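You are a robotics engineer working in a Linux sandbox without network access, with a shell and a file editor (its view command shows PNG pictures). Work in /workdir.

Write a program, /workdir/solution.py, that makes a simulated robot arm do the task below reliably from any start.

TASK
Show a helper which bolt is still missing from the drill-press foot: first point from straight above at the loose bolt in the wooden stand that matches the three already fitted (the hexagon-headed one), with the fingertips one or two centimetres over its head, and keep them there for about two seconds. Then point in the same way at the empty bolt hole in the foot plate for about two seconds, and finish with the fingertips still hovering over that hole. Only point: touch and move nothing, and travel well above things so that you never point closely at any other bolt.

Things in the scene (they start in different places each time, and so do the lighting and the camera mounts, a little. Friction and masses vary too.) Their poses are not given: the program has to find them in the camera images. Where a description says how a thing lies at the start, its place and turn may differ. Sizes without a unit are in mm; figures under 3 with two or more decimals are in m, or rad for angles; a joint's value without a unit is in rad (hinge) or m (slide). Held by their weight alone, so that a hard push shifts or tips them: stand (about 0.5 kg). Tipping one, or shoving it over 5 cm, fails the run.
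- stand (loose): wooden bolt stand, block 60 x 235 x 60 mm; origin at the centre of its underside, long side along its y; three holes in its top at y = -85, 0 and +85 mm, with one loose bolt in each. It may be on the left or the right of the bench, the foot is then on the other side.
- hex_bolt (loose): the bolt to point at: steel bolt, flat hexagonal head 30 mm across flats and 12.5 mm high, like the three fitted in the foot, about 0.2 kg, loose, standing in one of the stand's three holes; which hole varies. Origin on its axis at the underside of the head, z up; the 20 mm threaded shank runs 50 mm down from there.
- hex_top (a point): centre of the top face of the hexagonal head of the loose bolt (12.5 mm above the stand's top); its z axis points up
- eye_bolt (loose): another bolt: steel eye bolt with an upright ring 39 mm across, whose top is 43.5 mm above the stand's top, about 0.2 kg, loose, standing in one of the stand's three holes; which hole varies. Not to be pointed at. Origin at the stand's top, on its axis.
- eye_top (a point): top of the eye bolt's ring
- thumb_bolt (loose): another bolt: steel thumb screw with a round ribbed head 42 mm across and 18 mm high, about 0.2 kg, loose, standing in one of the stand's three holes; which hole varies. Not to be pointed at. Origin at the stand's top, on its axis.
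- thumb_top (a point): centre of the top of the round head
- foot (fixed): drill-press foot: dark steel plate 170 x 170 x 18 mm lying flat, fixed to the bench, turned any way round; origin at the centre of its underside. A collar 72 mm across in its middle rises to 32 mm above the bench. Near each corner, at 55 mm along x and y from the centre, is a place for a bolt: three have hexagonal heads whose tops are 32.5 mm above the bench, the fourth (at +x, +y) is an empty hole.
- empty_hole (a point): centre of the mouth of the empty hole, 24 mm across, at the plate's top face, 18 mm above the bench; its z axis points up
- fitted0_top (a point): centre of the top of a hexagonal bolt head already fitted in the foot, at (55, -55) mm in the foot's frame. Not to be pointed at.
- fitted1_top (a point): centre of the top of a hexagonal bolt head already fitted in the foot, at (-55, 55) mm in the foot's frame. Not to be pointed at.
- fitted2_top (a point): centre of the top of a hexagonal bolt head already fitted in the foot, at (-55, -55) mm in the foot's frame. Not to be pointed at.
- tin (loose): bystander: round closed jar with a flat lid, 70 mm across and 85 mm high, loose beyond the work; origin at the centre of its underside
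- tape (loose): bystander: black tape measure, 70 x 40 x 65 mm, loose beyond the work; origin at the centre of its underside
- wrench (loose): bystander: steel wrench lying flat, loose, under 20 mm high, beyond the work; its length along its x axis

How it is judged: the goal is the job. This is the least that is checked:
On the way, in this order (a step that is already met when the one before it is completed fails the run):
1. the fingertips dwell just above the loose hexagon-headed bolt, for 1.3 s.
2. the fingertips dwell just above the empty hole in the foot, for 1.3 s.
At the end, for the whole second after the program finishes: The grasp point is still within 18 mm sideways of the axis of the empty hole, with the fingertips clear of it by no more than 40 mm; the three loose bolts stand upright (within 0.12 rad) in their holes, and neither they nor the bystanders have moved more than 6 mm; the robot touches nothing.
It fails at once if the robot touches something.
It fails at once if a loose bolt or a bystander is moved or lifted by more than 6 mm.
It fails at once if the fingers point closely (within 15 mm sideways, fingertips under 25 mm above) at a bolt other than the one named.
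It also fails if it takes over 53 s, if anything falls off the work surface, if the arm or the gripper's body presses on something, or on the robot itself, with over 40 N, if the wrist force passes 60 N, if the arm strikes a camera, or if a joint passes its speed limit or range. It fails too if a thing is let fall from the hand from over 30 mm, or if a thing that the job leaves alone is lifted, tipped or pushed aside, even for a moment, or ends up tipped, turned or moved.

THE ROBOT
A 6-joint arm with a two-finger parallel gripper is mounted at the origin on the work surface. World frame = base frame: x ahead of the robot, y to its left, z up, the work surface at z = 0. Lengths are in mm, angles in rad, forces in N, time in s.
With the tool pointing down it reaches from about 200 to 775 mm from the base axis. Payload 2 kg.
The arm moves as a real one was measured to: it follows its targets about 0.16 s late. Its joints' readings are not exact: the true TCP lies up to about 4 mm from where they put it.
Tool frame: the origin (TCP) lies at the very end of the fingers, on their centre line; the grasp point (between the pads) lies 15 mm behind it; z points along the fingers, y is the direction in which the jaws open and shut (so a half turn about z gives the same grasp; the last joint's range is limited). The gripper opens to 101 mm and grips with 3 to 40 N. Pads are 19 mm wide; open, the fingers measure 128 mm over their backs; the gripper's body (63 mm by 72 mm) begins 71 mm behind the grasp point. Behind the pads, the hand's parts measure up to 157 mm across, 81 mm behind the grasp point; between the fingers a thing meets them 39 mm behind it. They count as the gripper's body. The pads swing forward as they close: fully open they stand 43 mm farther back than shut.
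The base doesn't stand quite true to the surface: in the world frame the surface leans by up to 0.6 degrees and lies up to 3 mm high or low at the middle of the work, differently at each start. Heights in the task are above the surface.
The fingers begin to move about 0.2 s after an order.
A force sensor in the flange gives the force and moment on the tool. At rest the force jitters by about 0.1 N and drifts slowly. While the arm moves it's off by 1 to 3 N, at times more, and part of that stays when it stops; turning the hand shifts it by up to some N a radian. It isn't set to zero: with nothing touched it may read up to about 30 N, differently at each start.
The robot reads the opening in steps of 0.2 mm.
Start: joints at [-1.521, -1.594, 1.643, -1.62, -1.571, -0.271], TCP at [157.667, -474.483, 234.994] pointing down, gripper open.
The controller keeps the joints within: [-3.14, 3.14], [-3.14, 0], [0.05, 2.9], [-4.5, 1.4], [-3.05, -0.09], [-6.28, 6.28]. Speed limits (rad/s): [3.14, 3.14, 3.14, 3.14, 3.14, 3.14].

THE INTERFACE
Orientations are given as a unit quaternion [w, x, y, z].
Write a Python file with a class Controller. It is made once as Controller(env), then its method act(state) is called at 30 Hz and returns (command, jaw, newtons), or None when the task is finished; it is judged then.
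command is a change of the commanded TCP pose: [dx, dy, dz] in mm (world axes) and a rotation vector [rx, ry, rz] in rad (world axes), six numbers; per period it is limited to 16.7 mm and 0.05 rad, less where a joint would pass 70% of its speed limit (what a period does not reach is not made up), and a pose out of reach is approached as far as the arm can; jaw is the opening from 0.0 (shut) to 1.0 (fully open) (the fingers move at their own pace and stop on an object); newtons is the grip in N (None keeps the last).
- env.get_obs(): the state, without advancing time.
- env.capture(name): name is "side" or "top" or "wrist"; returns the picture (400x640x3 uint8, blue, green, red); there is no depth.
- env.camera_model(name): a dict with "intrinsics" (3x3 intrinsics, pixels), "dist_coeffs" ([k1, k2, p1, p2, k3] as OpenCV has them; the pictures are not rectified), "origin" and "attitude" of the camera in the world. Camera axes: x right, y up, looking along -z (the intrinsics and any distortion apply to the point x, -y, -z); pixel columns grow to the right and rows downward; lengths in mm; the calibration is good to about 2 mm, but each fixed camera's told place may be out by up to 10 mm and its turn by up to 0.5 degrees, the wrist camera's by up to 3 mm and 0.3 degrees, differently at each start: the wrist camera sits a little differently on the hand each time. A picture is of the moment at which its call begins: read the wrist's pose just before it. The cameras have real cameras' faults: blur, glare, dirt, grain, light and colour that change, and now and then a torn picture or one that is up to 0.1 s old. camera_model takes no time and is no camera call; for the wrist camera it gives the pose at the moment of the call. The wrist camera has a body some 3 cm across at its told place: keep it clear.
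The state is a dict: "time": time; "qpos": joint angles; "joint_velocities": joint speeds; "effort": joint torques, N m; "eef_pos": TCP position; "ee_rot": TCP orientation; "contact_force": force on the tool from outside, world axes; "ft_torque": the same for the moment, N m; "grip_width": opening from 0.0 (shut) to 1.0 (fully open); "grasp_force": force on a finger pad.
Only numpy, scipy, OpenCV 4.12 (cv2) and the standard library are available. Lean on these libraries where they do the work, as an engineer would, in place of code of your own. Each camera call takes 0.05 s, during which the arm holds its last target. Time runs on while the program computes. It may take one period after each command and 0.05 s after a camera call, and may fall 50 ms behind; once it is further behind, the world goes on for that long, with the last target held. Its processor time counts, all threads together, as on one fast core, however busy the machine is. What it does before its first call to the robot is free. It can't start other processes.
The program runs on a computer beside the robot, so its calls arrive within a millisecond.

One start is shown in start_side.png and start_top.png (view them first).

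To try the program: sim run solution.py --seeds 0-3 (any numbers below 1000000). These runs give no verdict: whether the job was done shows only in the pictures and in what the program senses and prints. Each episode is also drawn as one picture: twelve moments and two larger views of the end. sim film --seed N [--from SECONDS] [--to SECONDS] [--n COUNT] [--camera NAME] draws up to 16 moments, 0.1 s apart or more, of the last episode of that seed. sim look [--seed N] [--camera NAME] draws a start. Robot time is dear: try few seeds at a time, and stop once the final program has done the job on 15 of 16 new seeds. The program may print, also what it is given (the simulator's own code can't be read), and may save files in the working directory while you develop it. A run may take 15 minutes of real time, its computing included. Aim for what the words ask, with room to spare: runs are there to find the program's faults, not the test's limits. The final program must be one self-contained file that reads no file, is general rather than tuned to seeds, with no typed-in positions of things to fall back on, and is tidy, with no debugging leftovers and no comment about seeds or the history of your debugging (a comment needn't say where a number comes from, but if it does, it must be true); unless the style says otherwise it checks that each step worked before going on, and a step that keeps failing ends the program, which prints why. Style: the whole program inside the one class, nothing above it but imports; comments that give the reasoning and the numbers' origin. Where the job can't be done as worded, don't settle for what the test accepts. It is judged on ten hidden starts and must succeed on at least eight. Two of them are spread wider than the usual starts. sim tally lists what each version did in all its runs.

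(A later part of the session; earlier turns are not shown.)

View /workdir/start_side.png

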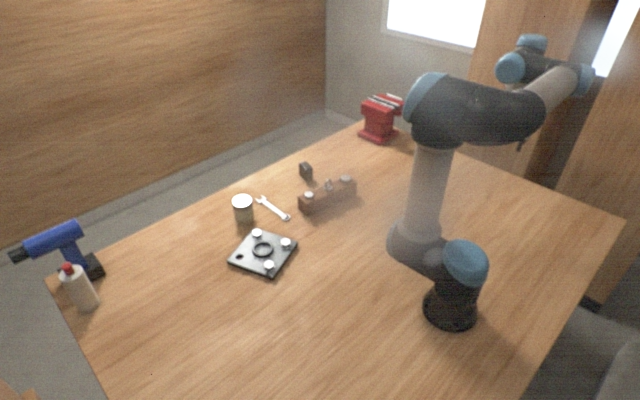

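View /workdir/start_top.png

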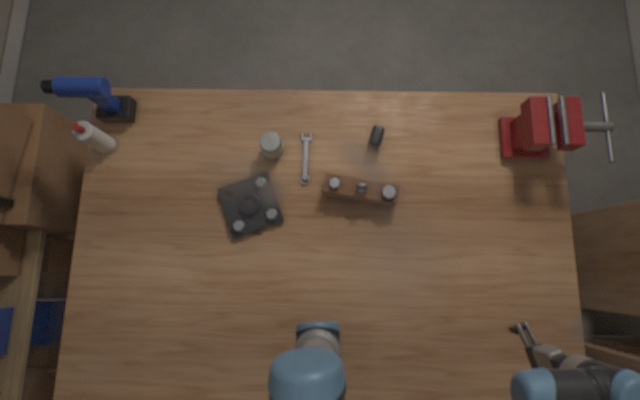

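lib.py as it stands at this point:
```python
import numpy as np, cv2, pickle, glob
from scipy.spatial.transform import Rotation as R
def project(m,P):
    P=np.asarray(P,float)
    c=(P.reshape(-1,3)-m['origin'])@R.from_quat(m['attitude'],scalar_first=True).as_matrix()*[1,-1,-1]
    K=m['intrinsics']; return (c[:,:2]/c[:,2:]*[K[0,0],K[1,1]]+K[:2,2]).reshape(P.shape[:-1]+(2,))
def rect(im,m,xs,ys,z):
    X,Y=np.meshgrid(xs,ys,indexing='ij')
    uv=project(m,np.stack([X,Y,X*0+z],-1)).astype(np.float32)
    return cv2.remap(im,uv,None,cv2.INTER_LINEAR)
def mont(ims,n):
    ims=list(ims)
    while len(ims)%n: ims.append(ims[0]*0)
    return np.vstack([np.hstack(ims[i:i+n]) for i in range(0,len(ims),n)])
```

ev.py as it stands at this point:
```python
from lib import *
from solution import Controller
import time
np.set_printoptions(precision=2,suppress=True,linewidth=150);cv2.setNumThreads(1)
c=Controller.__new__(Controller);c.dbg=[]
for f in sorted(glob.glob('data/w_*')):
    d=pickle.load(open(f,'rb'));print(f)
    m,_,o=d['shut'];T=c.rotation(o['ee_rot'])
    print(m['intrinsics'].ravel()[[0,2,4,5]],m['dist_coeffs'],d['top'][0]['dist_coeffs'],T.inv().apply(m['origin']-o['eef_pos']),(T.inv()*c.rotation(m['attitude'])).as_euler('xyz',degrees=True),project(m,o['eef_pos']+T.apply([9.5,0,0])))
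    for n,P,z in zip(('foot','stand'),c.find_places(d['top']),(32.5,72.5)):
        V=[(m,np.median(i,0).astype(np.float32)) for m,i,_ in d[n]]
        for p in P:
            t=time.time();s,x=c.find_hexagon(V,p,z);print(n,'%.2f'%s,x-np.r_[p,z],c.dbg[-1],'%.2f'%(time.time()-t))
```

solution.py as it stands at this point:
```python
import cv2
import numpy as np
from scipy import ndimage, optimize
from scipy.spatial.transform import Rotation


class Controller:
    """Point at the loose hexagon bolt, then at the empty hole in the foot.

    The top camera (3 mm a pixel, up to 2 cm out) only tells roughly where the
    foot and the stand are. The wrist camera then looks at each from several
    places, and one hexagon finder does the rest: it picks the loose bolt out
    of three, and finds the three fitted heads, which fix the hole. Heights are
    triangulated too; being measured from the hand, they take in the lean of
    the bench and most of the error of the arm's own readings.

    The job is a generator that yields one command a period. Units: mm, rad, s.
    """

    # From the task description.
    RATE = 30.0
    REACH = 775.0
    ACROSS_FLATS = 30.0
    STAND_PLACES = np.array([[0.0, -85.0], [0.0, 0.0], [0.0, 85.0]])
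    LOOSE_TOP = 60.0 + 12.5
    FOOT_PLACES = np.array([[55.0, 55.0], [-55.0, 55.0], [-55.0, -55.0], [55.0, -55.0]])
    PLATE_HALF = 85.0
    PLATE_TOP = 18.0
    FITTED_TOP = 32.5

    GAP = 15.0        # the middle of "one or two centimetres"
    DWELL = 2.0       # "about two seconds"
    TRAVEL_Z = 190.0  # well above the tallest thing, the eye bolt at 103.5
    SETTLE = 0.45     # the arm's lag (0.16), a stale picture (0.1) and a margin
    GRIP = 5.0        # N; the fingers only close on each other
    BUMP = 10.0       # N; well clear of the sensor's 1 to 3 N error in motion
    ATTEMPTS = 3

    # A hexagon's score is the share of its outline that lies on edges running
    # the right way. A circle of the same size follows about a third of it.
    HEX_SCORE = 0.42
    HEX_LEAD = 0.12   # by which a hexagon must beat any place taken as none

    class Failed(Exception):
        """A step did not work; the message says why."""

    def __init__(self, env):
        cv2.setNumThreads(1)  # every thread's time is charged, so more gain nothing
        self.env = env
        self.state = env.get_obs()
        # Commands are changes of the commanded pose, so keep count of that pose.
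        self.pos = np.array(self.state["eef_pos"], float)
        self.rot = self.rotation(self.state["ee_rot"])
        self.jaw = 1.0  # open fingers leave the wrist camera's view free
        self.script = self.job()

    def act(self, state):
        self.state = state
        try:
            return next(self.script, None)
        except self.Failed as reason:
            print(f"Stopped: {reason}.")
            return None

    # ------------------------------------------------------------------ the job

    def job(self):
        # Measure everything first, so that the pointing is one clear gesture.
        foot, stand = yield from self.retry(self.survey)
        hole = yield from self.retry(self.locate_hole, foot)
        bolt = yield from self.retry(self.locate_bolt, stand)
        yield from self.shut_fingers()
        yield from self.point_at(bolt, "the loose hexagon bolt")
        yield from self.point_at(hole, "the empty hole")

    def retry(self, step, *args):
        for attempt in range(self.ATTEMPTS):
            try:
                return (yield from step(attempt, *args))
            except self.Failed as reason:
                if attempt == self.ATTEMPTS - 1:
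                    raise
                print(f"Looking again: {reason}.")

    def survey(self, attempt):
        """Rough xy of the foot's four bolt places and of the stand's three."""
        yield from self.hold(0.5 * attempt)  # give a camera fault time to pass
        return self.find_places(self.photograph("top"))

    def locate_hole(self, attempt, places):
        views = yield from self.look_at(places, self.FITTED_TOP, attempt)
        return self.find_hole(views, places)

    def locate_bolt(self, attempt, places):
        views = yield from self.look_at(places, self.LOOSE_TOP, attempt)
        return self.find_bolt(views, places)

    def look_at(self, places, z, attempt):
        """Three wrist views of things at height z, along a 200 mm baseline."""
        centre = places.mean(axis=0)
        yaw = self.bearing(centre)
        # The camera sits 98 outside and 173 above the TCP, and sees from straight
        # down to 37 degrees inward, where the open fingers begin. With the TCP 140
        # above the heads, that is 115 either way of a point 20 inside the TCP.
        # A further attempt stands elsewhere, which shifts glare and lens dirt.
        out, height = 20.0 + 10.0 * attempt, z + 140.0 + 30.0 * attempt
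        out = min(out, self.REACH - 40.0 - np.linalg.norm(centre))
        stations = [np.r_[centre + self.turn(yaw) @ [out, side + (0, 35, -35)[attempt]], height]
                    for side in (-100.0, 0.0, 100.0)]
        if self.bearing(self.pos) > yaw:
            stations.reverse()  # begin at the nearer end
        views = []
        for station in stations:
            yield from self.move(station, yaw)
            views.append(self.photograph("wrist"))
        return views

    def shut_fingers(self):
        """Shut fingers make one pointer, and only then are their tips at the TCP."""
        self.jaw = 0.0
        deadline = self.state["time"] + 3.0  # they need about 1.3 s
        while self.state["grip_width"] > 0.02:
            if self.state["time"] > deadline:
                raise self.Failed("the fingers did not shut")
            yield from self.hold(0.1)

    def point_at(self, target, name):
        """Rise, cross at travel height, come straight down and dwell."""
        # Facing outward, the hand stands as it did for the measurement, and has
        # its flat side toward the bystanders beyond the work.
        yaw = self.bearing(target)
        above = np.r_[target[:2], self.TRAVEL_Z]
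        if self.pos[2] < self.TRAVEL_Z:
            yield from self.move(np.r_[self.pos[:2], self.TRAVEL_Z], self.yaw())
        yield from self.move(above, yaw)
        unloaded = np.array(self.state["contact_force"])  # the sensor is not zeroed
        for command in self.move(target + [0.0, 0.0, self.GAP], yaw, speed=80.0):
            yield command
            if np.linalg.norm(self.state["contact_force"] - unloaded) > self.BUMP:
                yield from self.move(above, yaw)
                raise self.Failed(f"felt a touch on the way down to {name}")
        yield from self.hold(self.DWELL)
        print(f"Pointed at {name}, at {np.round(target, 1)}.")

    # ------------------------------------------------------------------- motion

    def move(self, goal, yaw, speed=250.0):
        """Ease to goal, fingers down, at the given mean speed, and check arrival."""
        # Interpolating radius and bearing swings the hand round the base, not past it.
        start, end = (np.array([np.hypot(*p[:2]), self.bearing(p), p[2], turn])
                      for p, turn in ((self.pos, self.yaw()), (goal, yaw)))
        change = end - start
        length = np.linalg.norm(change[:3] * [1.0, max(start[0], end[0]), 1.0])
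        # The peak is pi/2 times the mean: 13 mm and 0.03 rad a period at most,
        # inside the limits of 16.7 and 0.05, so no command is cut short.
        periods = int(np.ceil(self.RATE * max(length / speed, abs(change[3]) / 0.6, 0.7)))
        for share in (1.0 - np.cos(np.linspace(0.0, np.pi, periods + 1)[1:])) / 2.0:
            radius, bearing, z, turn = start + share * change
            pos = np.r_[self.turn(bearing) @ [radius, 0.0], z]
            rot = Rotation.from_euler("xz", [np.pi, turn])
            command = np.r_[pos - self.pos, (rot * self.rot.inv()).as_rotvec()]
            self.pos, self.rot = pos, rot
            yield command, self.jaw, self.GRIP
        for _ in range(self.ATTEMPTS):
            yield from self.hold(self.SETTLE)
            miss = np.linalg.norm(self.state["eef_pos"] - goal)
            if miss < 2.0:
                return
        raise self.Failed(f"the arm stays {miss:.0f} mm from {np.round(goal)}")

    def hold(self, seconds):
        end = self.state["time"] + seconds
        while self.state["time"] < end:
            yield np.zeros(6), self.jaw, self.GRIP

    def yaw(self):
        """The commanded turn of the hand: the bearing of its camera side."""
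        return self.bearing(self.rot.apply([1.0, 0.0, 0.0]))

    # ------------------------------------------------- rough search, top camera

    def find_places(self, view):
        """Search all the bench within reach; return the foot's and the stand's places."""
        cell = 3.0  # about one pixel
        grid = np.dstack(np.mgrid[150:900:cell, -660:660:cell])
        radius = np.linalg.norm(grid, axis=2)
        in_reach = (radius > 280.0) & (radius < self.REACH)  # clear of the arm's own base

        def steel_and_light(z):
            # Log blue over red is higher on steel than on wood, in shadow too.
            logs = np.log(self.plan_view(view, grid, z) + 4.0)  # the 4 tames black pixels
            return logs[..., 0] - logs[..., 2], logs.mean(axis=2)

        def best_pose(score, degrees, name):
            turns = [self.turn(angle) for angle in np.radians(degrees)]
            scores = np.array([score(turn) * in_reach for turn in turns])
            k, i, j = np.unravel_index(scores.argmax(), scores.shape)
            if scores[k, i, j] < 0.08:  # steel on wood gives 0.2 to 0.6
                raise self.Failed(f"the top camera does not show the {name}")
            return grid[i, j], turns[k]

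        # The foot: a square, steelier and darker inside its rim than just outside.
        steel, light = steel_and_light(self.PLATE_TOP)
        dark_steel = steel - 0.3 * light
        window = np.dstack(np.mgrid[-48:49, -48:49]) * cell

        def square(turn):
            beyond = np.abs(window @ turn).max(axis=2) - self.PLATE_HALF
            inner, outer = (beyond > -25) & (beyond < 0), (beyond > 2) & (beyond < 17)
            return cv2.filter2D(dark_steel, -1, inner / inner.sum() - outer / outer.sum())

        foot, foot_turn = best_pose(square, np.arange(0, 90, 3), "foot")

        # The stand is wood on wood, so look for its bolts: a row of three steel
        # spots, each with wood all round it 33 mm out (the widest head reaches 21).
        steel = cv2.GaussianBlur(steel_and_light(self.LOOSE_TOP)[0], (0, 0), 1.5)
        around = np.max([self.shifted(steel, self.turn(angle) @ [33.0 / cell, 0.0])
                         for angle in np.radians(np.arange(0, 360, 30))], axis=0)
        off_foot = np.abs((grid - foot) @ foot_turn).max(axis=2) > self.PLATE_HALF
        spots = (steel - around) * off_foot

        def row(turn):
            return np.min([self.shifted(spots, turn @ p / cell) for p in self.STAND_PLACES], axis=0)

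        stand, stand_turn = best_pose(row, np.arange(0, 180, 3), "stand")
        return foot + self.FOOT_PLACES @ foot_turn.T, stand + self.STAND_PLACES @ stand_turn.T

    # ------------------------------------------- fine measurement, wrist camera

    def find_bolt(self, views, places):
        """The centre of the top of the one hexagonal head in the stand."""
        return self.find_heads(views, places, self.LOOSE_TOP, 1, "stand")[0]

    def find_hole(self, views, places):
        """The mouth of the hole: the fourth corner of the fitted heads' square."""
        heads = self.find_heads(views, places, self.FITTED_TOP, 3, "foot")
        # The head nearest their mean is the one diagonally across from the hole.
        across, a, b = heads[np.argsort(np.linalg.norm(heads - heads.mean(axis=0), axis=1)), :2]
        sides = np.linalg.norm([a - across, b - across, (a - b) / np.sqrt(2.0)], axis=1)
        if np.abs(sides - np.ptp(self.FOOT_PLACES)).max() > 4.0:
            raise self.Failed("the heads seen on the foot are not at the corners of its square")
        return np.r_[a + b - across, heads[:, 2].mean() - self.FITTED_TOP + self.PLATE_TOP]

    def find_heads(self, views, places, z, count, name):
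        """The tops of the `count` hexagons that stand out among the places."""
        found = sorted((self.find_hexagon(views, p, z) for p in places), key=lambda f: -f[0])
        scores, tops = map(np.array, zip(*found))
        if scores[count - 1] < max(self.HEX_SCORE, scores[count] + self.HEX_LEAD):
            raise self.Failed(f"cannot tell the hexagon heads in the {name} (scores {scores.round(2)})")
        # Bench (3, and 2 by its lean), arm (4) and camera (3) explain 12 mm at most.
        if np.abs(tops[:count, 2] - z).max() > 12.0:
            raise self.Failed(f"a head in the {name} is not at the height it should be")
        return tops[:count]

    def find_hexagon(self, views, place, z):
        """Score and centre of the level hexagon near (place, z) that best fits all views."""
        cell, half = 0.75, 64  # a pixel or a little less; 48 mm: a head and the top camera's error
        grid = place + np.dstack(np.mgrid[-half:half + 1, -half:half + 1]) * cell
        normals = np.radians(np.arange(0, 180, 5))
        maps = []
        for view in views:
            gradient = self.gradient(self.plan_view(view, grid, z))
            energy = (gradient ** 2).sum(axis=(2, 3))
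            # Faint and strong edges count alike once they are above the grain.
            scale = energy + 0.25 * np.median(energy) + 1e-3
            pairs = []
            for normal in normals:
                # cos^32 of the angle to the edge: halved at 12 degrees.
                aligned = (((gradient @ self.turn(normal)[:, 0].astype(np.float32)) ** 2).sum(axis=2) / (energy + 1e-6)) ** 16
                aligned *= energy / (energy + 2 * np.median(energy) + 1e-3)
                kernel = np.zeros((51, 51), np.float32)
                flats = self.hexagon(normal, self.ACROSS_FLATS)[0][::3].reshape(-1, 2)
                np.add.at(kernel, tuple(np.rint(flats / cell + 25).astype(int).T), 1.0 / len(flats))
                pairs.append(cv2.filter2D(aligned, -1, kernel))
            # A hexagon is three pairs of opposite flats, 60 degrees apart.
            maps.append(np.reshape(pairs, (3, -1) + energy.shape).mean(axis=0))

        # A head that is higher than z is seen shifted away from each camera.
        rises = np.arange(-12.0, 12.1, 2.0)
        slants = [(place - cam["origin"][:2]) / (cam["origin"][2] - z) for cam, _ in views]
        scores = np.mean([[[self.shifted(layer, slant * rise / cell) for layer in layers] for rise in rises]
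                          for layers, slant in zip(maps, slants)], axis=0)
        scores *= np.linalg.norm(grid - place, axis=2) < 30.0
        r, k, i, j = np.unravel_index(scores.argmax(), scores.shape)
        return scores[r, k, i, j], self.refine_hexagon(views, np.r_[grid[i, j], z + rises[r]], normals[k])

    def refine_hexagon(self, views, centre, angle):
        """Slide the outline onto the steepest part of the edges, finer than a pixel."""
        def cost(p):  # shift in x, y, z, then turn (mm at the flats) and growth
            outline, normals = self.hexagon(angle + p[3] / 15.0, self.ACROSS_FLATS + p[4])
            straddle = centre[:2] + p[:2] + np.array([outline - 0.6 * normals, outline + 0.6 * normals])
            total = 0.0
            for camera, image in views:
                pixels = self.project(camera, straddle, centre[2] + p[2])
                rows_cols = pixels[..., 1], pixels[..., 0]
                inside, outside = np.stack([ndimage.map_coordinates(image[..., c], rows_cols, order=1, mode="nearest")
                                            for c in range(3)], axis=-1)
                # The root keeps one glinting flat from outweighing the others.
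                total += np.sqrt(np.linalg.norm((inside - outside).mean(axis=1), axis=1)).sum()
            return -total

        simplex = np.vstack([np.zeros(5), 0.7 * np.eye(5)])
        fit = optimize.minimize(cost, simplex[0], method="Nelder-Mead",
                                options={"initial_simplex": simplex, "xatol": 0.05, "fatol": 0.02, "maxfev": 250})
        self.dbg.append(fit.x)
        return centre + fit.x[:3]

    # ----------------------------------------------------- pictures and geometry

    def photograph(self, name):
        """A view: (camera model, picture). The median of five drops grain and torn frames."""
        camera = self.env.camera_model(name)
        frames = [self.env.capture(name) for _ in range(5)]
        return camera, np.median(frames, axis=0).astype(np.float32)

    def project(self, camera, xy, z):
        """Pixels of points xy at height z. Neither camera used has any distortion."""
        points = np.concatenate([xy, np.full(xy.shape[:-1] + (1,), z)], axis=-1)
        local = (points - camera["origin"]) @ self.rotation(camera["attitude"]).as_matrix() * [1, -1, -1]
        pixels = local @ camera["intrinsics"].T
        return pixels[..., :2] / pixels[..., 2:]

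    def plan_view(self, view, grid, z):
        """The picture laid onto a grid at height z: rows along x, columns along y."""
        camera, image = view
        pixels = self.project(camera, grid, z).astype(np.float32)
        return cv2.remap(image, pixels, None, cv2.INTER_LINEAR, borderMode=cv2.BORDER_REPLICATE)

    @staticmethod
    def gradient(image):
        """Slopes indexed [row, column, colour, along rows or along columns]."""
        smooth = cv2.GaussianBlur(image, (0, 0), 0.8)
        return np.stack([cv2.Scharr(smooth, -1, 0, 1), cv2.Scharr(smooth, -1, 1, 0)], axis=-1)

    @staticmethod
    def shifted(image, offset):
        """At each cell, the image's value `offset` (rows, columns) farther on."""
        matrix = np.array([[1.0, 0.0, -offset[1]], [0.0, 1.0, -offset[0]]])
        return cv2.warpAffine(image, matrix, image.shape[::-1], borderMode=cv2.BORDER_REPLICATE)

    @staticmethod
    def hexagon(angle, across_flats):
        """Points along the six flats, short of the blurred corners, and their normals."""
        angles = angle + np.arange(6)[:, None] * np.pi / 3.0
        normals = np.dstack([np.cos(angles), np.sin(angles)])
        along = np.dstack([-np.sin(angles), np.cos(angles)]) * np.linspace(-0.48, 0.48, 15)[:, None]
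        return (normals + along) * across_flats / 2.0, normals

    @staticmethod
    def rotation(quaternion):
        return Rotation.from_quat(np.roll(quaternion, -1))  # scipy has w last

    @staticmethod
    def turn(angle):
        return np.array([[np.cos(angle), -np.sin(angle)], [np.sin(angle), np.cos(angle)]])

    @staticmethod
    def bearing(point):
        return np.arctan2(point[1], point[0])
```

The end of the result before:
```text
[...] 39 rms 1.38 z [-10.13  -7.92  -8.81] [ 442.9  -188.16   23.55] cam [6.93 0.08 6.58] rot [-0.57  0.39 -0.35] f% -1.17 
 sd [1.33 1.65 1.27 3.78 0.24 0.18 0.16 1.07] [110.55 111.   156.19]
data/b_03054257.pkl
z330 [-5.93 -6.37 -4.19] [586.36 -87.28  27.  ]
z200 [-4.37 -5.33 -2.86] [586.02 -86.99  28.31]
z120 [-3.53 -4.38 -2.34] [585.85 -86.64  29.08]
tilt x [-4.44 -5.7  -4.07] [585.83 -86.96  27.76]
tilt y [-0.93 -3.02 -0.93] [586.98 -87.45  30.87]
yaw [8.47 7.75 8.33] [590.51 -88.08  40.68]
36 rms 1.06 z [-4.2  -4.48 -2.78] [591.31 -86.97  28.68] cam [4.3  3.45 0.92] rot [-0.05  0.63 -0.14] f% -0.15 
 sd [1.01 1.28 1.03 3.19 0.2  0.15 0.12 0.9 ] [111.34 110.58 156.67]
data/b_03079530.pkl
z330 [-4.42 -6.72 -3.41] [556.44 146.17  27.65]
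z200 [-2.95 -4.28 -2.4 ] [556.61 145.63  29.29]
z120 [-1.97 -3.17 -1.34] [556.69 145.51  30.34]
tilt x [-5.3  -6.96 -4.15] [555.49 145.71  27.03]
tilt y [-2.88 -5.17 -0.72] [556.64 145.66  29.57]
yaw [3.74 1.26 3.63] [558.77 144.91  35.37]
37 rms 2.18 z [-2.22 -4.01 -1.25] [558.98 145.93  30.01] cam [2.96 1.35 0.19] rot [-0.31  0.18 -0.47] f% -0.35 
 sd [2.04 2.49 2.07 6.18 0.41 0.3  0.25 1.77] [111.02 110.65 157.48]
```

```bash
cd /workdir; cat > ba2.py <<'E'
from lib import *
from solution import Controller
from scipy.optimize import least_squares
np.set_printoptions(precision=2,suppress=True,linewidth=170);cv2.setNumThreads(1)
c=Controller.__new__(Controller);c.dbg=[]
ALL=[]
for f in sorted(glob.glob('data/b_*')):
    d=pickle.load(open(f,'rb'));print(f);V=[v for v,o in d['V']]
    H0=np.array([x for s,x in [c.find_hexagon(V[:2],p,32.5) for p in d['foot']] if s>.55])
    obs=[];ims=[]
    for i,v in enumerate(V):
        line=[];im=v[1].copy()
        for j,h in enumerate(H0):
            u=project(v[0],h)
            if not(25<u[1]<255 and 30<u[0]<610):continue
            s,x=c.find_hexagon([v],h[:2],h[2]);w=project(v[0],x)
            line.append(f'{u.round()} {w-u} {s:.2f}');cv2.circle(im,tuple(np.rint(w).astype(int)),3,(0,0,255),-1)
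            if s>.6: obs.append((i,j,w))
        print(i,' | '.join(line));ims.append(cv2.resize(im,None,fx=.6,fy=.6))
    ALL.append((H0,obs,[v[0] for v in V],[o for v,o in d['V']]))
pickle.dump(ALL,open('data/obs.pkl','wb'))
cv2.imwrite('m.png',mont(ims,4).astype(np.uint8))
E
python3 ba2.py
```

View /workdir/m.png

```text
data/b_02947251.pkl
0 [135. 186.] [ 3.53 -0.49] 0.86 | [251. 216.] [0.28 1.29] 0.87 | [148.  67.] [5.56 2.93] 0.87
1 [350. 186.] [ 0.04 -0.62] 0.86 | [460. 216.] [-0.01 -0.32] 0.90 | [393.  67.] [ 0.51 -1.36] 0.84
2 [384. 144.] [-0.21 -3.11] 0.86 | [468. 169.] [-0.03 -1.2 ] 0.87 | [420.  52.] [ 0.44 -1.9 ] 0.82
3 [138. 144.] [-0.57 -0.84] 0.85 | [227. 169.] [1.12 0.86] 0.84 | [148.  52.] [0.59 0.95] 0.87
4 [127. 210.] [-0.46 -0.82] 0.88 | [273. 247.] [-0.36  1.9 ] 0.89 | [143.  58.] [-1.77  1.06] 0.88
5 [317. 210.] [-0.67  0.28] 0.88 | [456. 247.] [-0.26  0.57] 0.89 | [368.  58.] [-0.13  1.13] 0.82
6 [242. 200.] [-0.02  0.83] 0.88 | [349. 209.] [-0.36  1.34] 0.86 | [271.  69.] [0.12 0.42] 0.84
7 [256. 175.] [ 4.36 -3.19] 0.84 | [355. 225.] [ 1.48 -0.04] 0.86 | [279.  64.] [7.33 5.25] 0.87
8 [240. 191.] [3.09 0.28] 0.85 | [358. 225.] [-0.39 -0.58] 0.81 | [275.  71.] [ 1.88 -2.15] 0.84
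9 [243. 183.] [-0.29  0.05] 0.88 | [355. 211.] [-0.09  0.8 ] 0.83 | [269.  69.] [-0.45  0.78] 0.87
10 [260.  89.] [7.12 2.2 ] 0.85 | [265. 209.] [5.63 1.57] 0.84 | [392.  92.] [7.85 2.32] 0.84
11 [327. 228.] [-3.81  5.29] 0.88 | [395. 134.] [-3.65  5.91] 0.86 | [225. 172.] [-3.68  5.51] 0.85
12 [243. 186.] [-0.23 -2.53] 0.88 | [356. 216.] [0.08 0.48] 0.83 | [271.  67.] [ 1.56 -1.65] 0.85
data/b_03054257.pkl
0 [118. 147.] [0.22 0.62] 0.91 | [197. 239.] [0.18 0.41] 0.85 | [219.  80.] [ 2.18 -3.76] 0.89
1 [345. 147.] [ 0.26 -0.69] 0.85 | [401. 239.] [ 0.18 -0.75] 0.82 | [463.  80.] [ 0.13 -1.18] 0.89
2 [381. 113.] [ 0.31 -1.37] 0.83 | [422. 187.] [ 0.2  -1.56] 0.82 | [471.  61.] [ 2.61 -1.6 ] 0.87
3 [125. 113.] [0.85 0.2 ] 0.88 | [186. 187.] [ 0.29 -0.14] 0.81 | [200.  61.] [-0.82 -0.56] 0.87
4 [105. 161.] [-1.09  1.02] 0.93 | [235.  75.] [-4.28 -0.8 ] 0.88
5 [308. 161.] [-4.86 -4.43] 0.88 | [460.  75.] [-0.2  -0.64] 0.91
6 [232. 159.] [0.03 0.19] 0.83 | [299. 243.] [-0.21  0.45] 0.81 | [338.  78.] [-0.76  0.5 ] 0.89
7 [247. 136.] [-0.12 -0.01] 0.88 | [302. 236.] [ 0.22 -0.3 ] 0.82 | [339.  81.] [-1.1  -2.65] 0.90
8 [232. 147.] [ 0.3  -1.68] 0.86 | [297. 253.] [ 0.18 -1.1 ] 0.83 | [339.  81.] [-2.64  0.27] 0.86
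9 [231. 147.] [-1.64 -0.77] 0.85 | [300. 232.] [-0.16  0.38] 0.81 | [342.  82.] [-0.58  0.32] 0.87
10 [302.  69.] [6.28 3.33] 0.85 | [219. 163.] [6.09 2.47] 0.86 | [394. 159.] [5.11 2.12] 0.88
11 [287. 225.] [-3.8   3.81] 0.78 | [400. 196.] [-6.64  4.39] 0.84 | [247. 115.] [-3.62  4.34] 0.83
12 [231. 147.] [-0.12 -0.15] 0.87 | [299. 239.] [-0.55 -0.26] 0.83 | [341.  80.] [-0.15 -0.06] 0.87
data/b_03079530.pkl
0 [106. 156.] [0.13 1.39] 0.89 | [207. 230.] [0.09 0.88] 0.87 | [177.  61.] [ 1.42 -1.01] 0.89
1 [331. 156.] [-0.24 -2.52] 0.82 | [413. 230.] [ 0.12 -0.82] 0.84 | [426.  61.] [0.99 0.08] 0.87
2 [371. 120.] [ 0.24 -2.81] 0.78 | [432. 179.] [-0.74 -1.44] 0.81 | [444.  47.] [-0.44 -1.81] 0.86
3 [116. 120.] [1.56 0.75] 0.84 | [193. 179.] [0.27 0.56] 0.83 | [169.  47.] [0.03 0.6 ] 0.84
4 [ 89. 173.] [-0.39  1.96] 0.90 | [181.  50.] [-0.33  0.91] 0.89
5 [291. 173.] [ 0.04 -0.3 ] 0.83 | [411.  50.] [ 0.75 -1.23] 0.86
6 [218. 171.] [-1.39  0.52] 0.83 | [310. 231.] [-1.19  0.55] 0.78 | [303.  61.] [-1.19  0.32] 0.87
7 [236. 143.] [1.02 0.26] 0.80 | [312. 229.] [1.21 0.15] 0.82 | [303.  60.] [ -6.2  -16.92] 0.87
8 [218. 156.] [-0.13 -1.85] 0.84 | [309. 241.] [-1.88 -2.34] 0.80 | [303.  64.] [ 0.13 -1.29] 0.85
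9 [218. 156.] [-0.31  0.13] 0.86 | [310. 224.] [-0.2  -0.05] 0.80 | [301.  64.] [-0.05 -0.26] 0.84
10 [288.  57.] [1.61 2.32] 0.78 | [235. 171.] [1.67 1.97] 0.86 | [404. 121.] [ 2.48 -2.52] 0.86
11 [292. 238.] [-2.19  1.04] 0.86 | [393. 183.] [-5.01 -2.48] 0.88 | [223. 146.] [-3.1   1.51] 0.83
12 [218. 156.] [-0.29  0.11] 0.88 | [310. 230.] [-1.82 -1.68] 0.81 | [302.  61.] [-0.33 -0.27] 0.80
```

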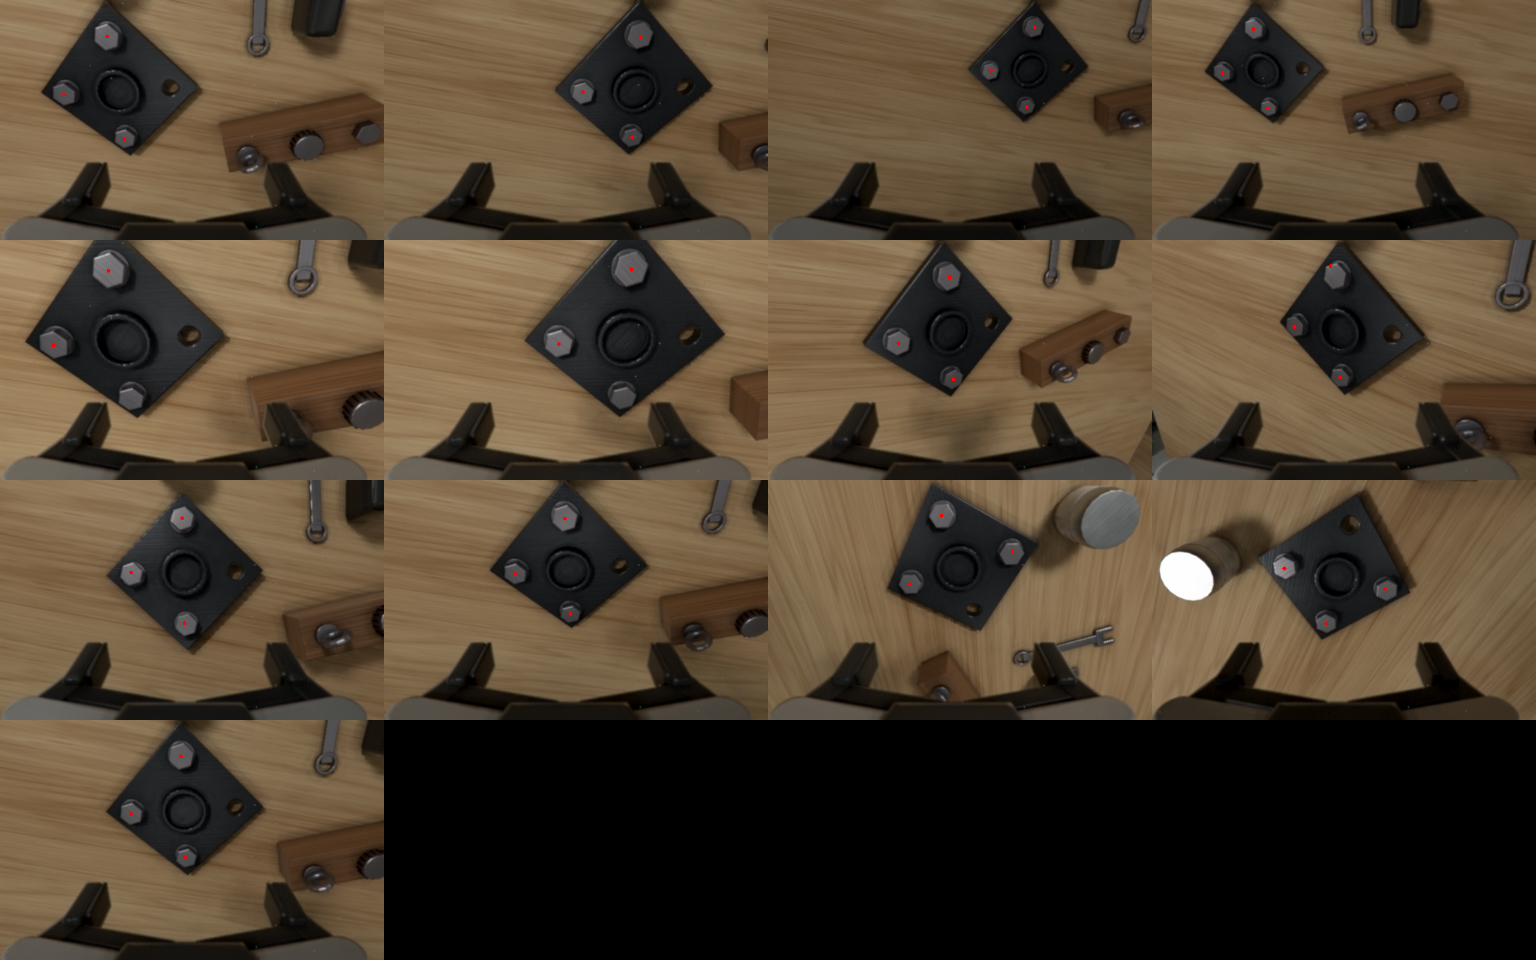

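```bash
cd /workdir; python3 - <<'E'
s=open('solution.py').read()
s=s.replace('method="Nelder-Mead",\n','method="Nelder-Mead", bounds=self.B,\n').replace("return centre + fit.x[:3]","return centre + fit.x[:3]")
s=s.replace("    RATE = 30.0\n","    RATE = 30.0\n    B=[(-2,2),(-2,2),(-.01,.01),(-2,2),(-1.5,1.5)]\n")
open('soldev.py','w').write(s)
E
sed -i 's/from solution/from soldev/' ba2.py; python3 ba2.py
cat > ba3.py <<'E'
from lib import *
from scipy.optimize import least_squares
np.set_printoptions(precision=2,suppress=True,linewidth=170)
Q=lambda q:R.from_quat(q,scalar_first=True)
for H0,obs,M,O in pickle.load(open('data/obs.pkl','rb')):
  for usef in (0,1,2):
    def res(p):
        o=[]
        for i,j,u in obs:
            m=dict(M[i]);T=Q(O[i]['ee_rot'])
            # pitch error of the hand about the arm's horizontal joint axes
            a=O[i]['qpos'][0];E=R.from_rotvec(np.radians(p[16])*np.array([-np.sin(a),np.cos(a),0]))
            m['origin']=O[i]['eef_pos']+E.apply(m['origin']+T.apply(p[9:12])-O[i]['eef_pos']);m['attitude']=(E*Q(m['attitude'])*R.from_rotvec(np.radians(p[12:15]))).as_quat(scalar_first=True)
            K=m['intrinsics'].copy();K[[0,1],[0,1]]*=1+p[15]/100;m['intrinsics']=K
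            o+=list(project(m,H0[j]+p[3*j:3*j+3])-u)
        return np.r_[o,p[15]*(1e-3 if usef==1 else 1e3),p[16]*(1e-3 if usef==2 else 1e3)]
    s=least_squares(res,np.zeros(17));p=s.x;sd=np.sqrt(np.diag(np.linalg.inv(s.jac.T@s.jac)))*s.fun.std()
    H=H0+p[:9].reshape(3,3)
    print('rms',s.fun.std().round(2),'z',H[:,2]-32.5,H.mean(0)-H0.mean(0),'cam',p[9:12],'rot',p[12:15],'f%,pitch',p[15:],'sd',sd[[2,9,10,11,15,16]],np.linalg.norm(H-np.roll(H,1,0),axis=1))
  print()
E
python3 ba3.py
```

```text
data/b_02947251.pkl
0 [135. 186.] [0.42 0.89] 0.86 | [251. 217.] [0.31 1.28] 0.87 | [148.  67.] [-0.06  0.89] 0.87
1 [350. 186.] [-0.34 -0.63] 0.87 | [460. 216.] [ 0.01 -0.35] 0.90 | [393.  67.] [ 0.58 -1.37] 0.84
2 [384. 144.] [-0.09 -1.56] 0.86 | [468. 169.] [-0.04 -1.19] 0.86 | [419.  52.] [ 0.5  -1.96] 0.82
3 [137. 144.] [1.37 0.45] 0.85 | [227. 169.] [1.12 0.83] 0.84 | [148.  52.] [1.12 0.64] 0.87
4 [127. 210.] [-0.7   1.36] 0.88 | [273. 247.] [-0.34  1.9 ] 0.89 | [143.  58.] [-1.79  0.99] 0.88
5 [318. 210.] [-0.96  0.15] 0.88 | [456. 247.] [-0.24  0.56] 0.89 | [368.  58.] [-0.19 -0.97] 0.82
6 [243. 200.] [-0.52  0.86] 0.88 | [349. 209.] [-0.35  1.32] 0.86 | [271.  69.] [0.22 0.37] 0.84
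7 [256. 175.] [ 0.62 -0.18] 0.84 | [355. 225.] [0.39 0.27] 0.87 | [279.  64.] [-0.31 -0.09] 0.87
8 [240. 190.] [-0.07 -0.93] 0.84 | [358. 225.] [0.6 0.1] 0.81 | [275.  71.] [ 0.67 -2.1 ] 0.84
9 [243. 184.] [-0.34  0.56] 0.88 | [355. 211.] [-0.06  0.75] 0.83 | [269.  69.] [-0.43  0.73] 0.87
10 [260.  90.] [6.76 1.9 ] 0.85 | [265. 209.] [5.65 1.56] 0.84 | [392.  92.] [7.96 2.36] 0.84
11 [327. 228.] [-3.49  5.08] 0.88 | [395. 134.] [-3.65  5.87] 0.86 | [225. 172.] [-3.74  5.48] 0.85
12 [243. 186.] [-0.35  0.08] 0.88 | [356. 216.] [0.08 0.49] 0.83 | [271.  67.] [-0.46 -0.16] 0.85
data/b_03054257.pkl
0 [118. 147.] [0.08 0.49] 0.91 | [198. 239.] [-0.26  0.85] 0.85 | [218.  80.] [0.44 1.05] 0.90
1 [345. 147.] [ 0.13 -0.69] 0.84 | [400. 239.] [ 0.32 -0.73] 0.82 | [464.  80.] [-0.25 -1.15] 0.89
2 [382. 113.] [ 0.15 -1.35] 0.83 | [421. 187.] [ 0.32 -1.59] 0.82 | [471.  61.] [-0.3  -1.49] 0.86
3 [125. 113.] [0.89 0.25] 0.88 | [186. 187.] [ 0.15 -0.16] 0.81 | [200.  61.] [0.97 0.68] 0.87
4 [105. 161.] [-0.96  0.99] 0.94 | [235.  75.] [-0.17  1.68] 0.88
5 [308. 161.] [-0.4  -0.08] 0.87 | [460.  75.] [-0.62 -0.65] 0.90
6 [232. 159.] [-0.19  0.22] 0.84 | [299. 243.] [0.06 0.37] 0.81 | [338.  78.] [-1.27  0.46] 0.89
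7 [247. 136.] [ 0.3  -0.32] 0.88 | [303. 236.] [-0.09 -0.34] 0.82 | [339.  81.] [0.91 0.32] 0.90
8 [232. 147.] [ 0.29 -1.51] 0.86 | [297. 253.] [ 0.15 -1.38] 0.82 | [340.  81.] [ 0.28 -0.59] 0.86
9 [231. 147.] [-0.15  0.49] 0.86 | [300. 232.] [-0.2   0.49] 0.81 | [342.  83.] [-0.58  0.11] 0.87
10 [302.  69.] [6.09 3.15] 0.85 | [219. 163.] [6.33 2.6 ] 0.85 | [395. 159.] [4.81 1.83] 0.88
11 [287. 225.] [-3.67  3.73] 0.78 | [400. 196.] [-4.57  4.61] 0.84 | [247. 115.] [-3.33  4.1 ] 0.81
12 [231. 147.] [-0.16 -0.14] 0.87 | [299. 239.] [-0.14  0.01] 0.83 | [341.  80.] [-0.22 -0.06] 0.86
data/b_03079530.pkl
0 [105. 156.] [0.48 1.36] 0.89 | [207. 230.] [0.19 0.88] 0.87 | [177.  61.] [0.14 0.82] 0.89
1 [331. 156.] [-0.33 -0.95] 0.80 | [413. 230.] [ 0.04 -0.85] 0.84 | [426.  61.] [ 0.26 -1.55] 0.87
2 [371. 120.] [-1.05 -1.22] 0.77 | [432. 179.] [-0.83 -1.4 ] 0.81 | [444.  47.] [-0.55 -1.81] 0.86
3 [115. 120.] [0.49 0.97] 0.84 | [193. 179.] [0.34 0.58] 0.83 | [169.  47.] [0.16 0.62] 0.85
4 [ 89. 173.] [0.12 1.88] 0.90 | [180.  50.] [-0.16  0.93] 0.89
5 [291. 173.] [-0.18 -0.38] 0.83 | [411.  50.] [ 0.61 -1.24] 0.86
6 [219. 171.] [-1.9   0.57] 0.83 | [310. 231.] [-1.25  0.57] 0.78 | [303.  61.] [-1.4   0.32] 0.87
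7 [236. 143.] [1.46 0.29] 0.79 | [311. 229.] [1.33 0.15] 0.82 | [303.  60.] [1.   0.15] 0.87
8 [218. 156.] [-0.34  0.48] 0.84 | [309. 241.] [0.44 0.38] 0.79 | [303.  64.] [ 0.14 -1.13] 0.85
9 [218. 156.] [-0.33 -0.05] 0.86 | [310. 224.] [-0.18 -0.1 ] 0.80 | [301.  64.] [-0.03 -0.34] 0.83
10 [288.  57.] [1.2  1.98] 0.79 | [235. 171.] [1.56 1.89] 0.86 | [404. 121.] [1.87 2.05] 0.86
11 [292. 239.] [-1.86  0.81] 0.85 | [393. 183.] [-2.16  0.71] 0.88 | [223. 146.] [-2.97  1.05] 0.83
12 [218. 156.] [-0.31  0.1 ] 0.87 | [310. 230.] [ 0.2  -0.08] 0.81 | [302.  61.] [-0.28 -0.27] 0.80
rms 0.32 z [-5.9  -6.43 -4.57] [ 5.19 -0.45  0.37] cam [6.48 0.97 0.36] rot [-0.26  0.47 -0.39] f%,pitch [-0.  0.] sd [0.31 0.33 0.29 0.32 0.   0.  ] [111.03 111.24 157.34]
rms 0.28 z [-5.79 -6.21 -4.72] [ 5.2  -0.47  0.43] cam [5.55 0.7  4.2 ] rot [-0.4   0.43 -0.4 ] f%,pitch [-1.17  0.  ] sd [0.26 0.32 0.25 0.75 0.21 0.  ] [110.93 111.31 157.26]
rms 0.19 z [-4.08 -4.59 -3.29] [3.66 0.75 2.02] cam [ 2.23 -0.2  -0.81] rot [ 0.35  0.29 -0.41] f%,pitch [-0.    0.65] sd [0.24 0.4  0.2  0.21 0.   0.05] [110.44 110.68 156.56]

rms 0.29 z [-3.44 -4.87 -3.48] [4.88 0.02 0.08] cam [5.75 1.01 0.56] rot [-0.24  0.33 -0.35] f%,pitch [-0.  0.] sd [0.27 0.31 0.27 0.3  0.   0.  ] [110.89 110.95 156.79]
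rms 0.27 z [-3.45 -4.6  -3.56] [4.88 0.03 0.13] cam [5.2  0.85 3.2 ] rot [-0.34  0.31 -0.36] f%,pitch [-0.79  0.  ] sd [0.25 0.32 0.26 0.8  0.23 0.  ] [110.84 110.97 156.77]
rms 0.21 z [-2.2  -3.02 -2.61] [3.14 0.63 1.39] cam [ 1.72  0.09 -0.38] rot [ 0.35  0.19 -0.38] f%,pitch [-0.    0.62] sd [0.24 0.51 0.22 0.24 0.   0.07] [110.44 110.35 155.95]

rms 0.32 z [-4.66 -6.32 -3.42] [ 2.06  0.04 -2.12] cam [3.08 0.82 1.78] rot [-0.18  0.11 -0.5 ] f%,pitch [-0.  0.] sd [0.3  0.34 0.3  0.33 0.   0.  ] [110.78 110.99 156.89]
rms 0.3 z [-4.65 -6.05 -3.54] [ 2.07  0.05 -2.07] cam [2.6  0.6  4.39] rot [-0.3   0.08 -0.51] f%,pitch [-0.8  0. ] sd [0.28 0.34 0.28 0.85 0.24 0.  ] [110.74 111.04 156.86]
rms 0.22 z [-3.22 -4.29 -2.5 ] [ 0.05 -0.08 -0.66] cam [-1.26 -0.23  0.81] rot [ 0.44 -0.06 -0.53] f%,pitch [-0.    0.67] sd [0.26 0.52 0.23 0.25 0.   0.07] [110.24 110.37 155.97]
```

```bash
cd /workdir; python3 - <<'E'
s=open('solution.py').read()
def rep(a,b):
    global s
    assert s.count(a)==1,(a,s.count(a)); s=s.replace(a,b)
def between(a,b,new):
    global s
    i=s.index(a);j=s.index(b,i);s=s[:i]+new+s[j:]
rep('''    class Failed(Exception):
        """A step did not work; the message says why."""

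''','')
s=s.replace('self.Failed','RuntimeError')
rep('''    The job is a generator that yields one command a period. Units: mm, rad, s.
''','''    The job is a generator that yields one command a period; a step that does
    not work raises RuntimeError with the reason. Units: mm, rad, s.
''')
rep("TRAVEL_Z = 190.0  # well above the tallest thing, the eye bolt at 103.5","TRAVEL_Z = 210.0  # 10 cm above the tallest thing, the eye bolt at 103.5")
rep('''        self.script = self.job()
''','''        self.radial_error = 0.0  # gauged on the foot, see rescale()
        self.script = self.job()
''')
rep("        # Measure everything first, so that the pointing is one clear gesture.\n",
    "        # Measure everything first, so that the pointing is one clear gesture.\n        # The foot comes before the stand because it gives the scale for both.\n")
rep("        yield from self.hold(self.DWELL)\n","        yield from self.hold(self.DWELL - self.SETTLE)  # move() has held for the rest\n")
between("            if scores[k, i, j] < 0.08","                raise","            if scores[k, i, j] < 0.05:  # lenient, as the wrist camera checks the find\n")
between("        # The foot: a square","        stand, stand_turn","""        # The foot: a square, steelier and darker inside than outside on all four sides.
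        steel, light = steel_and_light(self.PLATE_TOP)
        dark_steel = steel - 0.3 * light  # darkness counts for less: shadows have it too
        window = np.dstack(np.mgrid[-48:49, -48:49]) * cell

        def side(turn):
            across, along = np.moveaxis(window @ turn, -1, 0)
            inside = self.PLATE_HALF - across
            band = (np.abs(inside) < 18.0) & (np.abs(along) < self.PLATE_HALF)
            inner, outer = band & (inside > 0), band & (inside < 0)
            return cv2.filter2D(dark_steel, -1, inner / inner.sum() - outer / outer.sum())

        def square(turn):
            return np.min([side(turn @ self.turn(k * np.pi / 2.0)) for k in range(4)], axis=0)

        foot, foot_turn = best_pose(square, np.arange(0, 90, 5), "foot")

        # The stand is wood on wood, so look for its bolts: three steel spots in a row.
        # A lone spot has wood all round it 30 mm out, at the edge of the block.
        steel = cv2.GaussianBlur(steel_and_light(self.LOOSE_TOP)[0], (0, 0), 1.5)
        around = np.max([self.shifted(steel, self.turn(angle) @ [30.0 / cell, 0.0])
                         for angle in np.radians(np.arange(0, 360, 30))], axis=0)
        lone = np.maximum(steel - around, 0.0)
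        on_foot = np.abs((grid - foot) @ foot_turn).max(axis=2) < self.PLATE_HALF + 20.0
        loose_steel = np.where(on_foot, steel.min(), steel)  # the 20 covers parallax

        def row(turn):
            def at(image, places):
                return [self.shifted(image, turn @ place / cell) for place in places]
            # All three must be steelier than the gaps between them; being lone is
            # only averaged, since a close neighbour can spoil that for one bolt.
            contrast = (np.min(at(loose_steel, self.STAND_PLACES), axis=0)
                        - np.max(at(steel, self.STAND_PLACES[::2] / 2.0), axis=0))
            return np.minimum(contrast, np.mean(at(lone, self.STAND_PLACES), axis=0))

""")
between("    def find_bolt(","    def find_heads(",'''    def find_bolt(self, views, places):
        """The centre of the top of the one hexagonal head in the stand."""
        head, = self.find_heads(views, places, self.LOOSE_TOP, 1, "stand")
        return self.rescale(views, head)

    def find_hole(self, views, places):
        """The mouth of the hole: the fourth corner of the fitted heads' square."""
        heads = self.find_heads(views, places, self.FITTED_TOP, 3, "foot")
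        # The head nearest their mean is the one diagonally across from the hole.
        across, a, b = heads[np.argsort(np.linalg.norm(heads - heads.mean(axis=0), axis=1)), :2]
        sides = np.linalg.norm([a - across, b - across, (a - b) / np.sqrt(2.0)], axis=1)
        excess = sides / np.ptp(self.FOOT_PLACES) - 1.0
        if np.abs(excess).max() > 0.03:  # the arm's errors explain only about 1%
            raise RuntimeError("the heads seen on the foot are not at the corners of its square")
        self.radial_error = excess.mean() * np.linalg.norm(a + b) / 2.0
        corner = self.rescale(views, np.r_[a + b - across, heads[:, 2].mean()], (a + b) / 2.0)
        return corner - [0.0, 0.0, self.FITTED_TOP - self.PLATE_TOP]

    def rescale(self, views, point, centre):
        """Take the error of scale out of a point triangulated around `centre`.

        A sideways baseline is swept by the base joint, so a few mm of error in
        the arm's radius stretch it, and all that is measured from it, by that
        error over the radius: about 1%, or 3 mm in height. The known square of
        the fitted heads is the gauge for it.
        """
        eye = np.mean([camera["origin"] for camera, _ in views], axis=0)
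        return eye + (point - eye) / (1.0 + self.radial_error / np.linalg.norm(centre))

''')
rep("return self.rescale(views, head)","return self.rescale(views, head, places.mean(axis=0))")
between("    def find_hexagon(","    def refine_hexagon(",'''    def find_hexagon(self, views, place, z):
        """Score and centre of the level hexagon near (place, z) that best fits all views."""
        cell = 0.75    # a little under a pixel
        search = 30.0  # the top camera's error, with a margin
        half = round((search + 0.6 * self.ACROSS_FLATS) / cell)
        grid = place + np.dstack(np.mgrid[-half:half + 1, -half:half + 1]) * cell
        angles = np.radians(np.arange(0, 60, 5))
        rises = np.linspace(-self.HEIGHT_ERROR, self.HEIGHT_ERROR, 13)
        scores = 0.0
        for view in views:
            layers = self.hexagon_scores(self.plan_view(view, grid, z), cell, angles)
            # A head that is higher than z is seen shifted away from the camera.
            eye = view[0]["origin"]
            slant = (place - eye[:2]) / (eye[2] - z)
            scores += np.array([[self.shifted(layer, slant * rise / cell) for layer in layers]
                                for rise in rises]) / len(views)
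        scores *= np.linalg.norm(grid - place, axis=2) < search
        r, k, i, j = np.unravel_index(scores.argmax(), scores.shape)
        centre = self.refine_hexagon(views, np.r_[grid[i, j], z + rises[r]], angles[k])
        return scores[r, k, i, j], centre

    def hexagon_scores(self, plan, cell, angles):
        """For each turn of the hexagon, its score when centred on each cell of a plan view."""
        smooth = cv2.GaussianBlur(plan, (0, 0), 0.8)
        gx, gy = cv2.Scharr(smooth, -1, 0, 1), cv2.Scharr(smooth, -1, 1, 0)
        # The colour structure tensor: a head may be lighter or darker than its ground.
        xx, xy, yy = ((u * v).sum(axis=2) for u, v in ((gx, gx), (gx, gy), (gy, gy)))
        energy, direction = xx + yy, np.arctan2(2.0 * xy, xx - yy) / 2.0
        # Faint and strong edges count alike once they are above the grain.
        edge = energy / (energy + 2.0 * np.median(energy) + 1.0)
        half = round(0.6 * self.ACROSS_FLATS / cell)  # the corners reach 0.58
        layers = np.zeros((len(angles),) + edge.shape, np.float32)
        for layer, angle in zip(layers, angles):
            outline = np.rint(self.hexagon(angle, self.ACROSS_FLATS)[0] / cell).astype(int) + half
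            for k in range(3):  # the three pairs of opposite flats
                cells = outline[k::3].reshape(-1, 2)
                kernel = np.zeros((2 * half + 1, 2 * half + 1))
                np.add.at(kernel, tuple(cells.T), 1.0 / (3 * len(cells)))
                # The power halves the weight of an edge that runs 12 degrees off.
                aligned = edge * np.cos(direction - angle - k * np.pi / 3.0) ** 32
                layer += cv2.filter2D(aligned.astype(np.float32), -1, kernel)
        return layers

''')
between("        simplex = np.vstack","        return centre + fit.x","""        # The bounds keep it on the outline that the search found.
        simplex = np.vstack([np.zeros(5), 0.7 * np.eye(5)])
        limits = np.array([2.0, 2.0, 3.0, 2.0, 1.5])
        fit = optimize.minimize(
            cost, simplex[0], method="Nelder-Mead", bounds=optimize.Bounds(-limits, limits),
            options={"initial_simplex": simplex, "xatol": 0.05, "fatol": 0.02, "maxfev": 250})
""")
rep("""        # Bench (3, and 2 by its lean), arm (4) and camera (3) explain 12 mm at most.
        if np.abs(tops[:count, 2] - z).max() > 12.0:""","""        if np.abs(tops[:count, 2] - z).max() > self.HEIGHT_ERROR:""")
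rep("""any place taken as none
""","""any place taken as none
    # The most that a head's measured height can be off: bench 3, its lean 3,
    # arm 4, wrist camera 3 and the error of scale 3.
    HEIGHT_ERROR = 16.0
""")
rep("self.HEIGHT_ERROR, 13)","self.HEIGHT_ERROR, 17)")
open('solution.py','w').write(s)
E
cat > ev.py <<'E'
from lib import *
import time
src=open('solution.py').read().replace("            return grid[i, j], turns[k]","            print(' ',name,grid[i,j],'%.2f next %.2f'%(scores.max(),scores.max(0)[np.linalg.norm(grid-grid[i,j],axis=2)>45].max()),end='')\n            return grid[i, j], turns[k]").replace("        return tops[:count]","        print(name,scores,tops[:count,2]-z)\n        return tops[:count]")
exec(src)
np.set_printoptions(precision=2,suppress=True,linewidth=150);cv2.setNumThreads(1)
c=Controller.__new__(Controller)
if __name__=='__main__':
  for f in sorted(glob.glob('data/top_*')):
    d=pickle.load(open(f,'rb'));t=time.time();c.find_places((d['model'],np.median(d['ims'],0).astype(np.float32)));print(' %.2fs'%(time.time()-t))
  for f in sorted(glob.glob('data/w_*')):
    d=pickle.load(open(f,'rb'));F,S=c.find_places(d['top']);print();t=time.time()
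    V={n:[(m,np.median(i,0).astype(np.float32)) for m,i,_ in d[n]] for n in('foot','stand')}
    print(c.find_hole(V['foot'],F)-[0,0,18],c.find_bolt(V['stand'],S)-[0,0,72.5],c.radial_error,time.time()-t)
E
python3 ev.py
cat > tail.txt <<'E'


Base = Controller
class Controller(Base):
    def __init__(s, env):
        s.D = dict(views=[], log=[], dwell=[]); super().__init__(env)
    def photograph(s, n):
        v = super().photograph(n); s.D['views'].append((n, v[0], v[1].astype(np.uint8))); return v
    def point_at(s, t, n):
        yield from super().point_at(t, n)
        s.D['dwell'].append((t, s.env.camera_model('wrist'), s.env.capture('wrist'), s.env.camera_model('side'), s.env.capture('side')))
    def act(s, st):
        s.D['log'].append(np.r_[st['time'], st['eef_pos'], st['contact_force'], st['grip_width']])
        r = super().act(st)
        if r is None:
            import pickle
            k = '%08d' % int(abs(s.env.camera_model('top')['origin'][0]) * 1e4); print(k, 'radial', round(s.radial_error, 1))
            pickle.dump(s.D, open(f'/workdir/data/r_{k}.pkl', 'wb'))
        return r
E
cat solution.py tail.txt > logged.py
```

```text
  foot [549. 318.] 0.43 next 0.11  stand [ 441. -237.] 0.41 next 0.04 0.49s
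  foot [ 429. -210.] 0.17 next 0.05  stand [594. 138.] 0.28 next 0.06 0.46s
  foot [ 507. -288.] 0.44 next 0.09  stand [561. 135.] 0.41 next 0.06 0.46s
  foot [594. 168.] 0.41 next 0.09  stand [ 561. -126.] 0.44 next 0.05 0.47s
  foot [633. 159.] 0.42 next 0.08  stand [ 420. -165.] 0.39 next 0.06 0.47s
  foot [ 585. -108.] 0.54 next 0.11  stand [579. 153.] 0.42 next 0.09 0.48s
  foot [561. 114.] 0.32 next 0.06  stand [ 546. -171.] 0.40 next 0.06 0.49s
  foot [ 591. -216.] 0.43 next 0.09  stand [525. 207.] 0.29 next 0.04 0.50s
  foot [507. 216.] 0.43 next 0.09  stand [ 510. -252.] 0.43 next 0.11 0.49s
  foot [ 570. -156.] 0.44 next 0.08  stand [420. 345.] 0.41 next 0.07 0.48s
  foot [ 543. -243.] 0.41 next 0.09  stand [435. 282.] 0.39 next 0.11 0.48s
  foot [ 576. -147.] 0.47 next 0.10  stand [540.  99.] 0.47 next 0.08 0.49s
  foot [ 429. -210.] 0.17 next 0.05  stand [594. 138.] 0.28 next 0.06
foot [0.84 0.84 0.81 0.24] [-6.71 -6.18 -5.84]
stand [0.77 0.3  0.23] [-5.54]
[ 442.49 -291.77   -4.05] [673.39 188.98  -4.15] 3.102546000686174 2.0823612213134766
  foot [ 585. -108.] 0.54 next 0.11  stand [579. 153.] 0.42 next 0.09
foot [0.86 0.83 0.83 0.24] [-4.38 -4.95 -2.76]
stand [0.84 0.3  0.24] [-1.78]
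[ 544.32 -181.99   -1.32] [568.36 151.39   0.31] 4.633542640947805 2.0920448303222656
  foot [561. 114.] 0.32 next 0.06  stand [ 546. -171.] 0.40 next 0.06
foot [0.83 0.81 0.81 0.25] [-2.96 -2.23 -3.79]
stand [0.86 0.33 0.22] [-3.62]
[580.68  44.38  -1.96] [ 582.88 -243.91   -2.78] 1.7405969074043506 1.988863468170166
  foot [ 570. -156.] 0.44 next 0.08  stand [420. 345.] 0.41 next 0.07
foot [0.89 0.85 0.84 0.2 ] [-2.25 -1.61 -1.58]
stand [0.86 0.3  0.25] [-2.02]
[ 650.07 -154.11    0.29] [419.87 349.98  -0.2 ] 3.6511673808246883 1.9454014301300049
```

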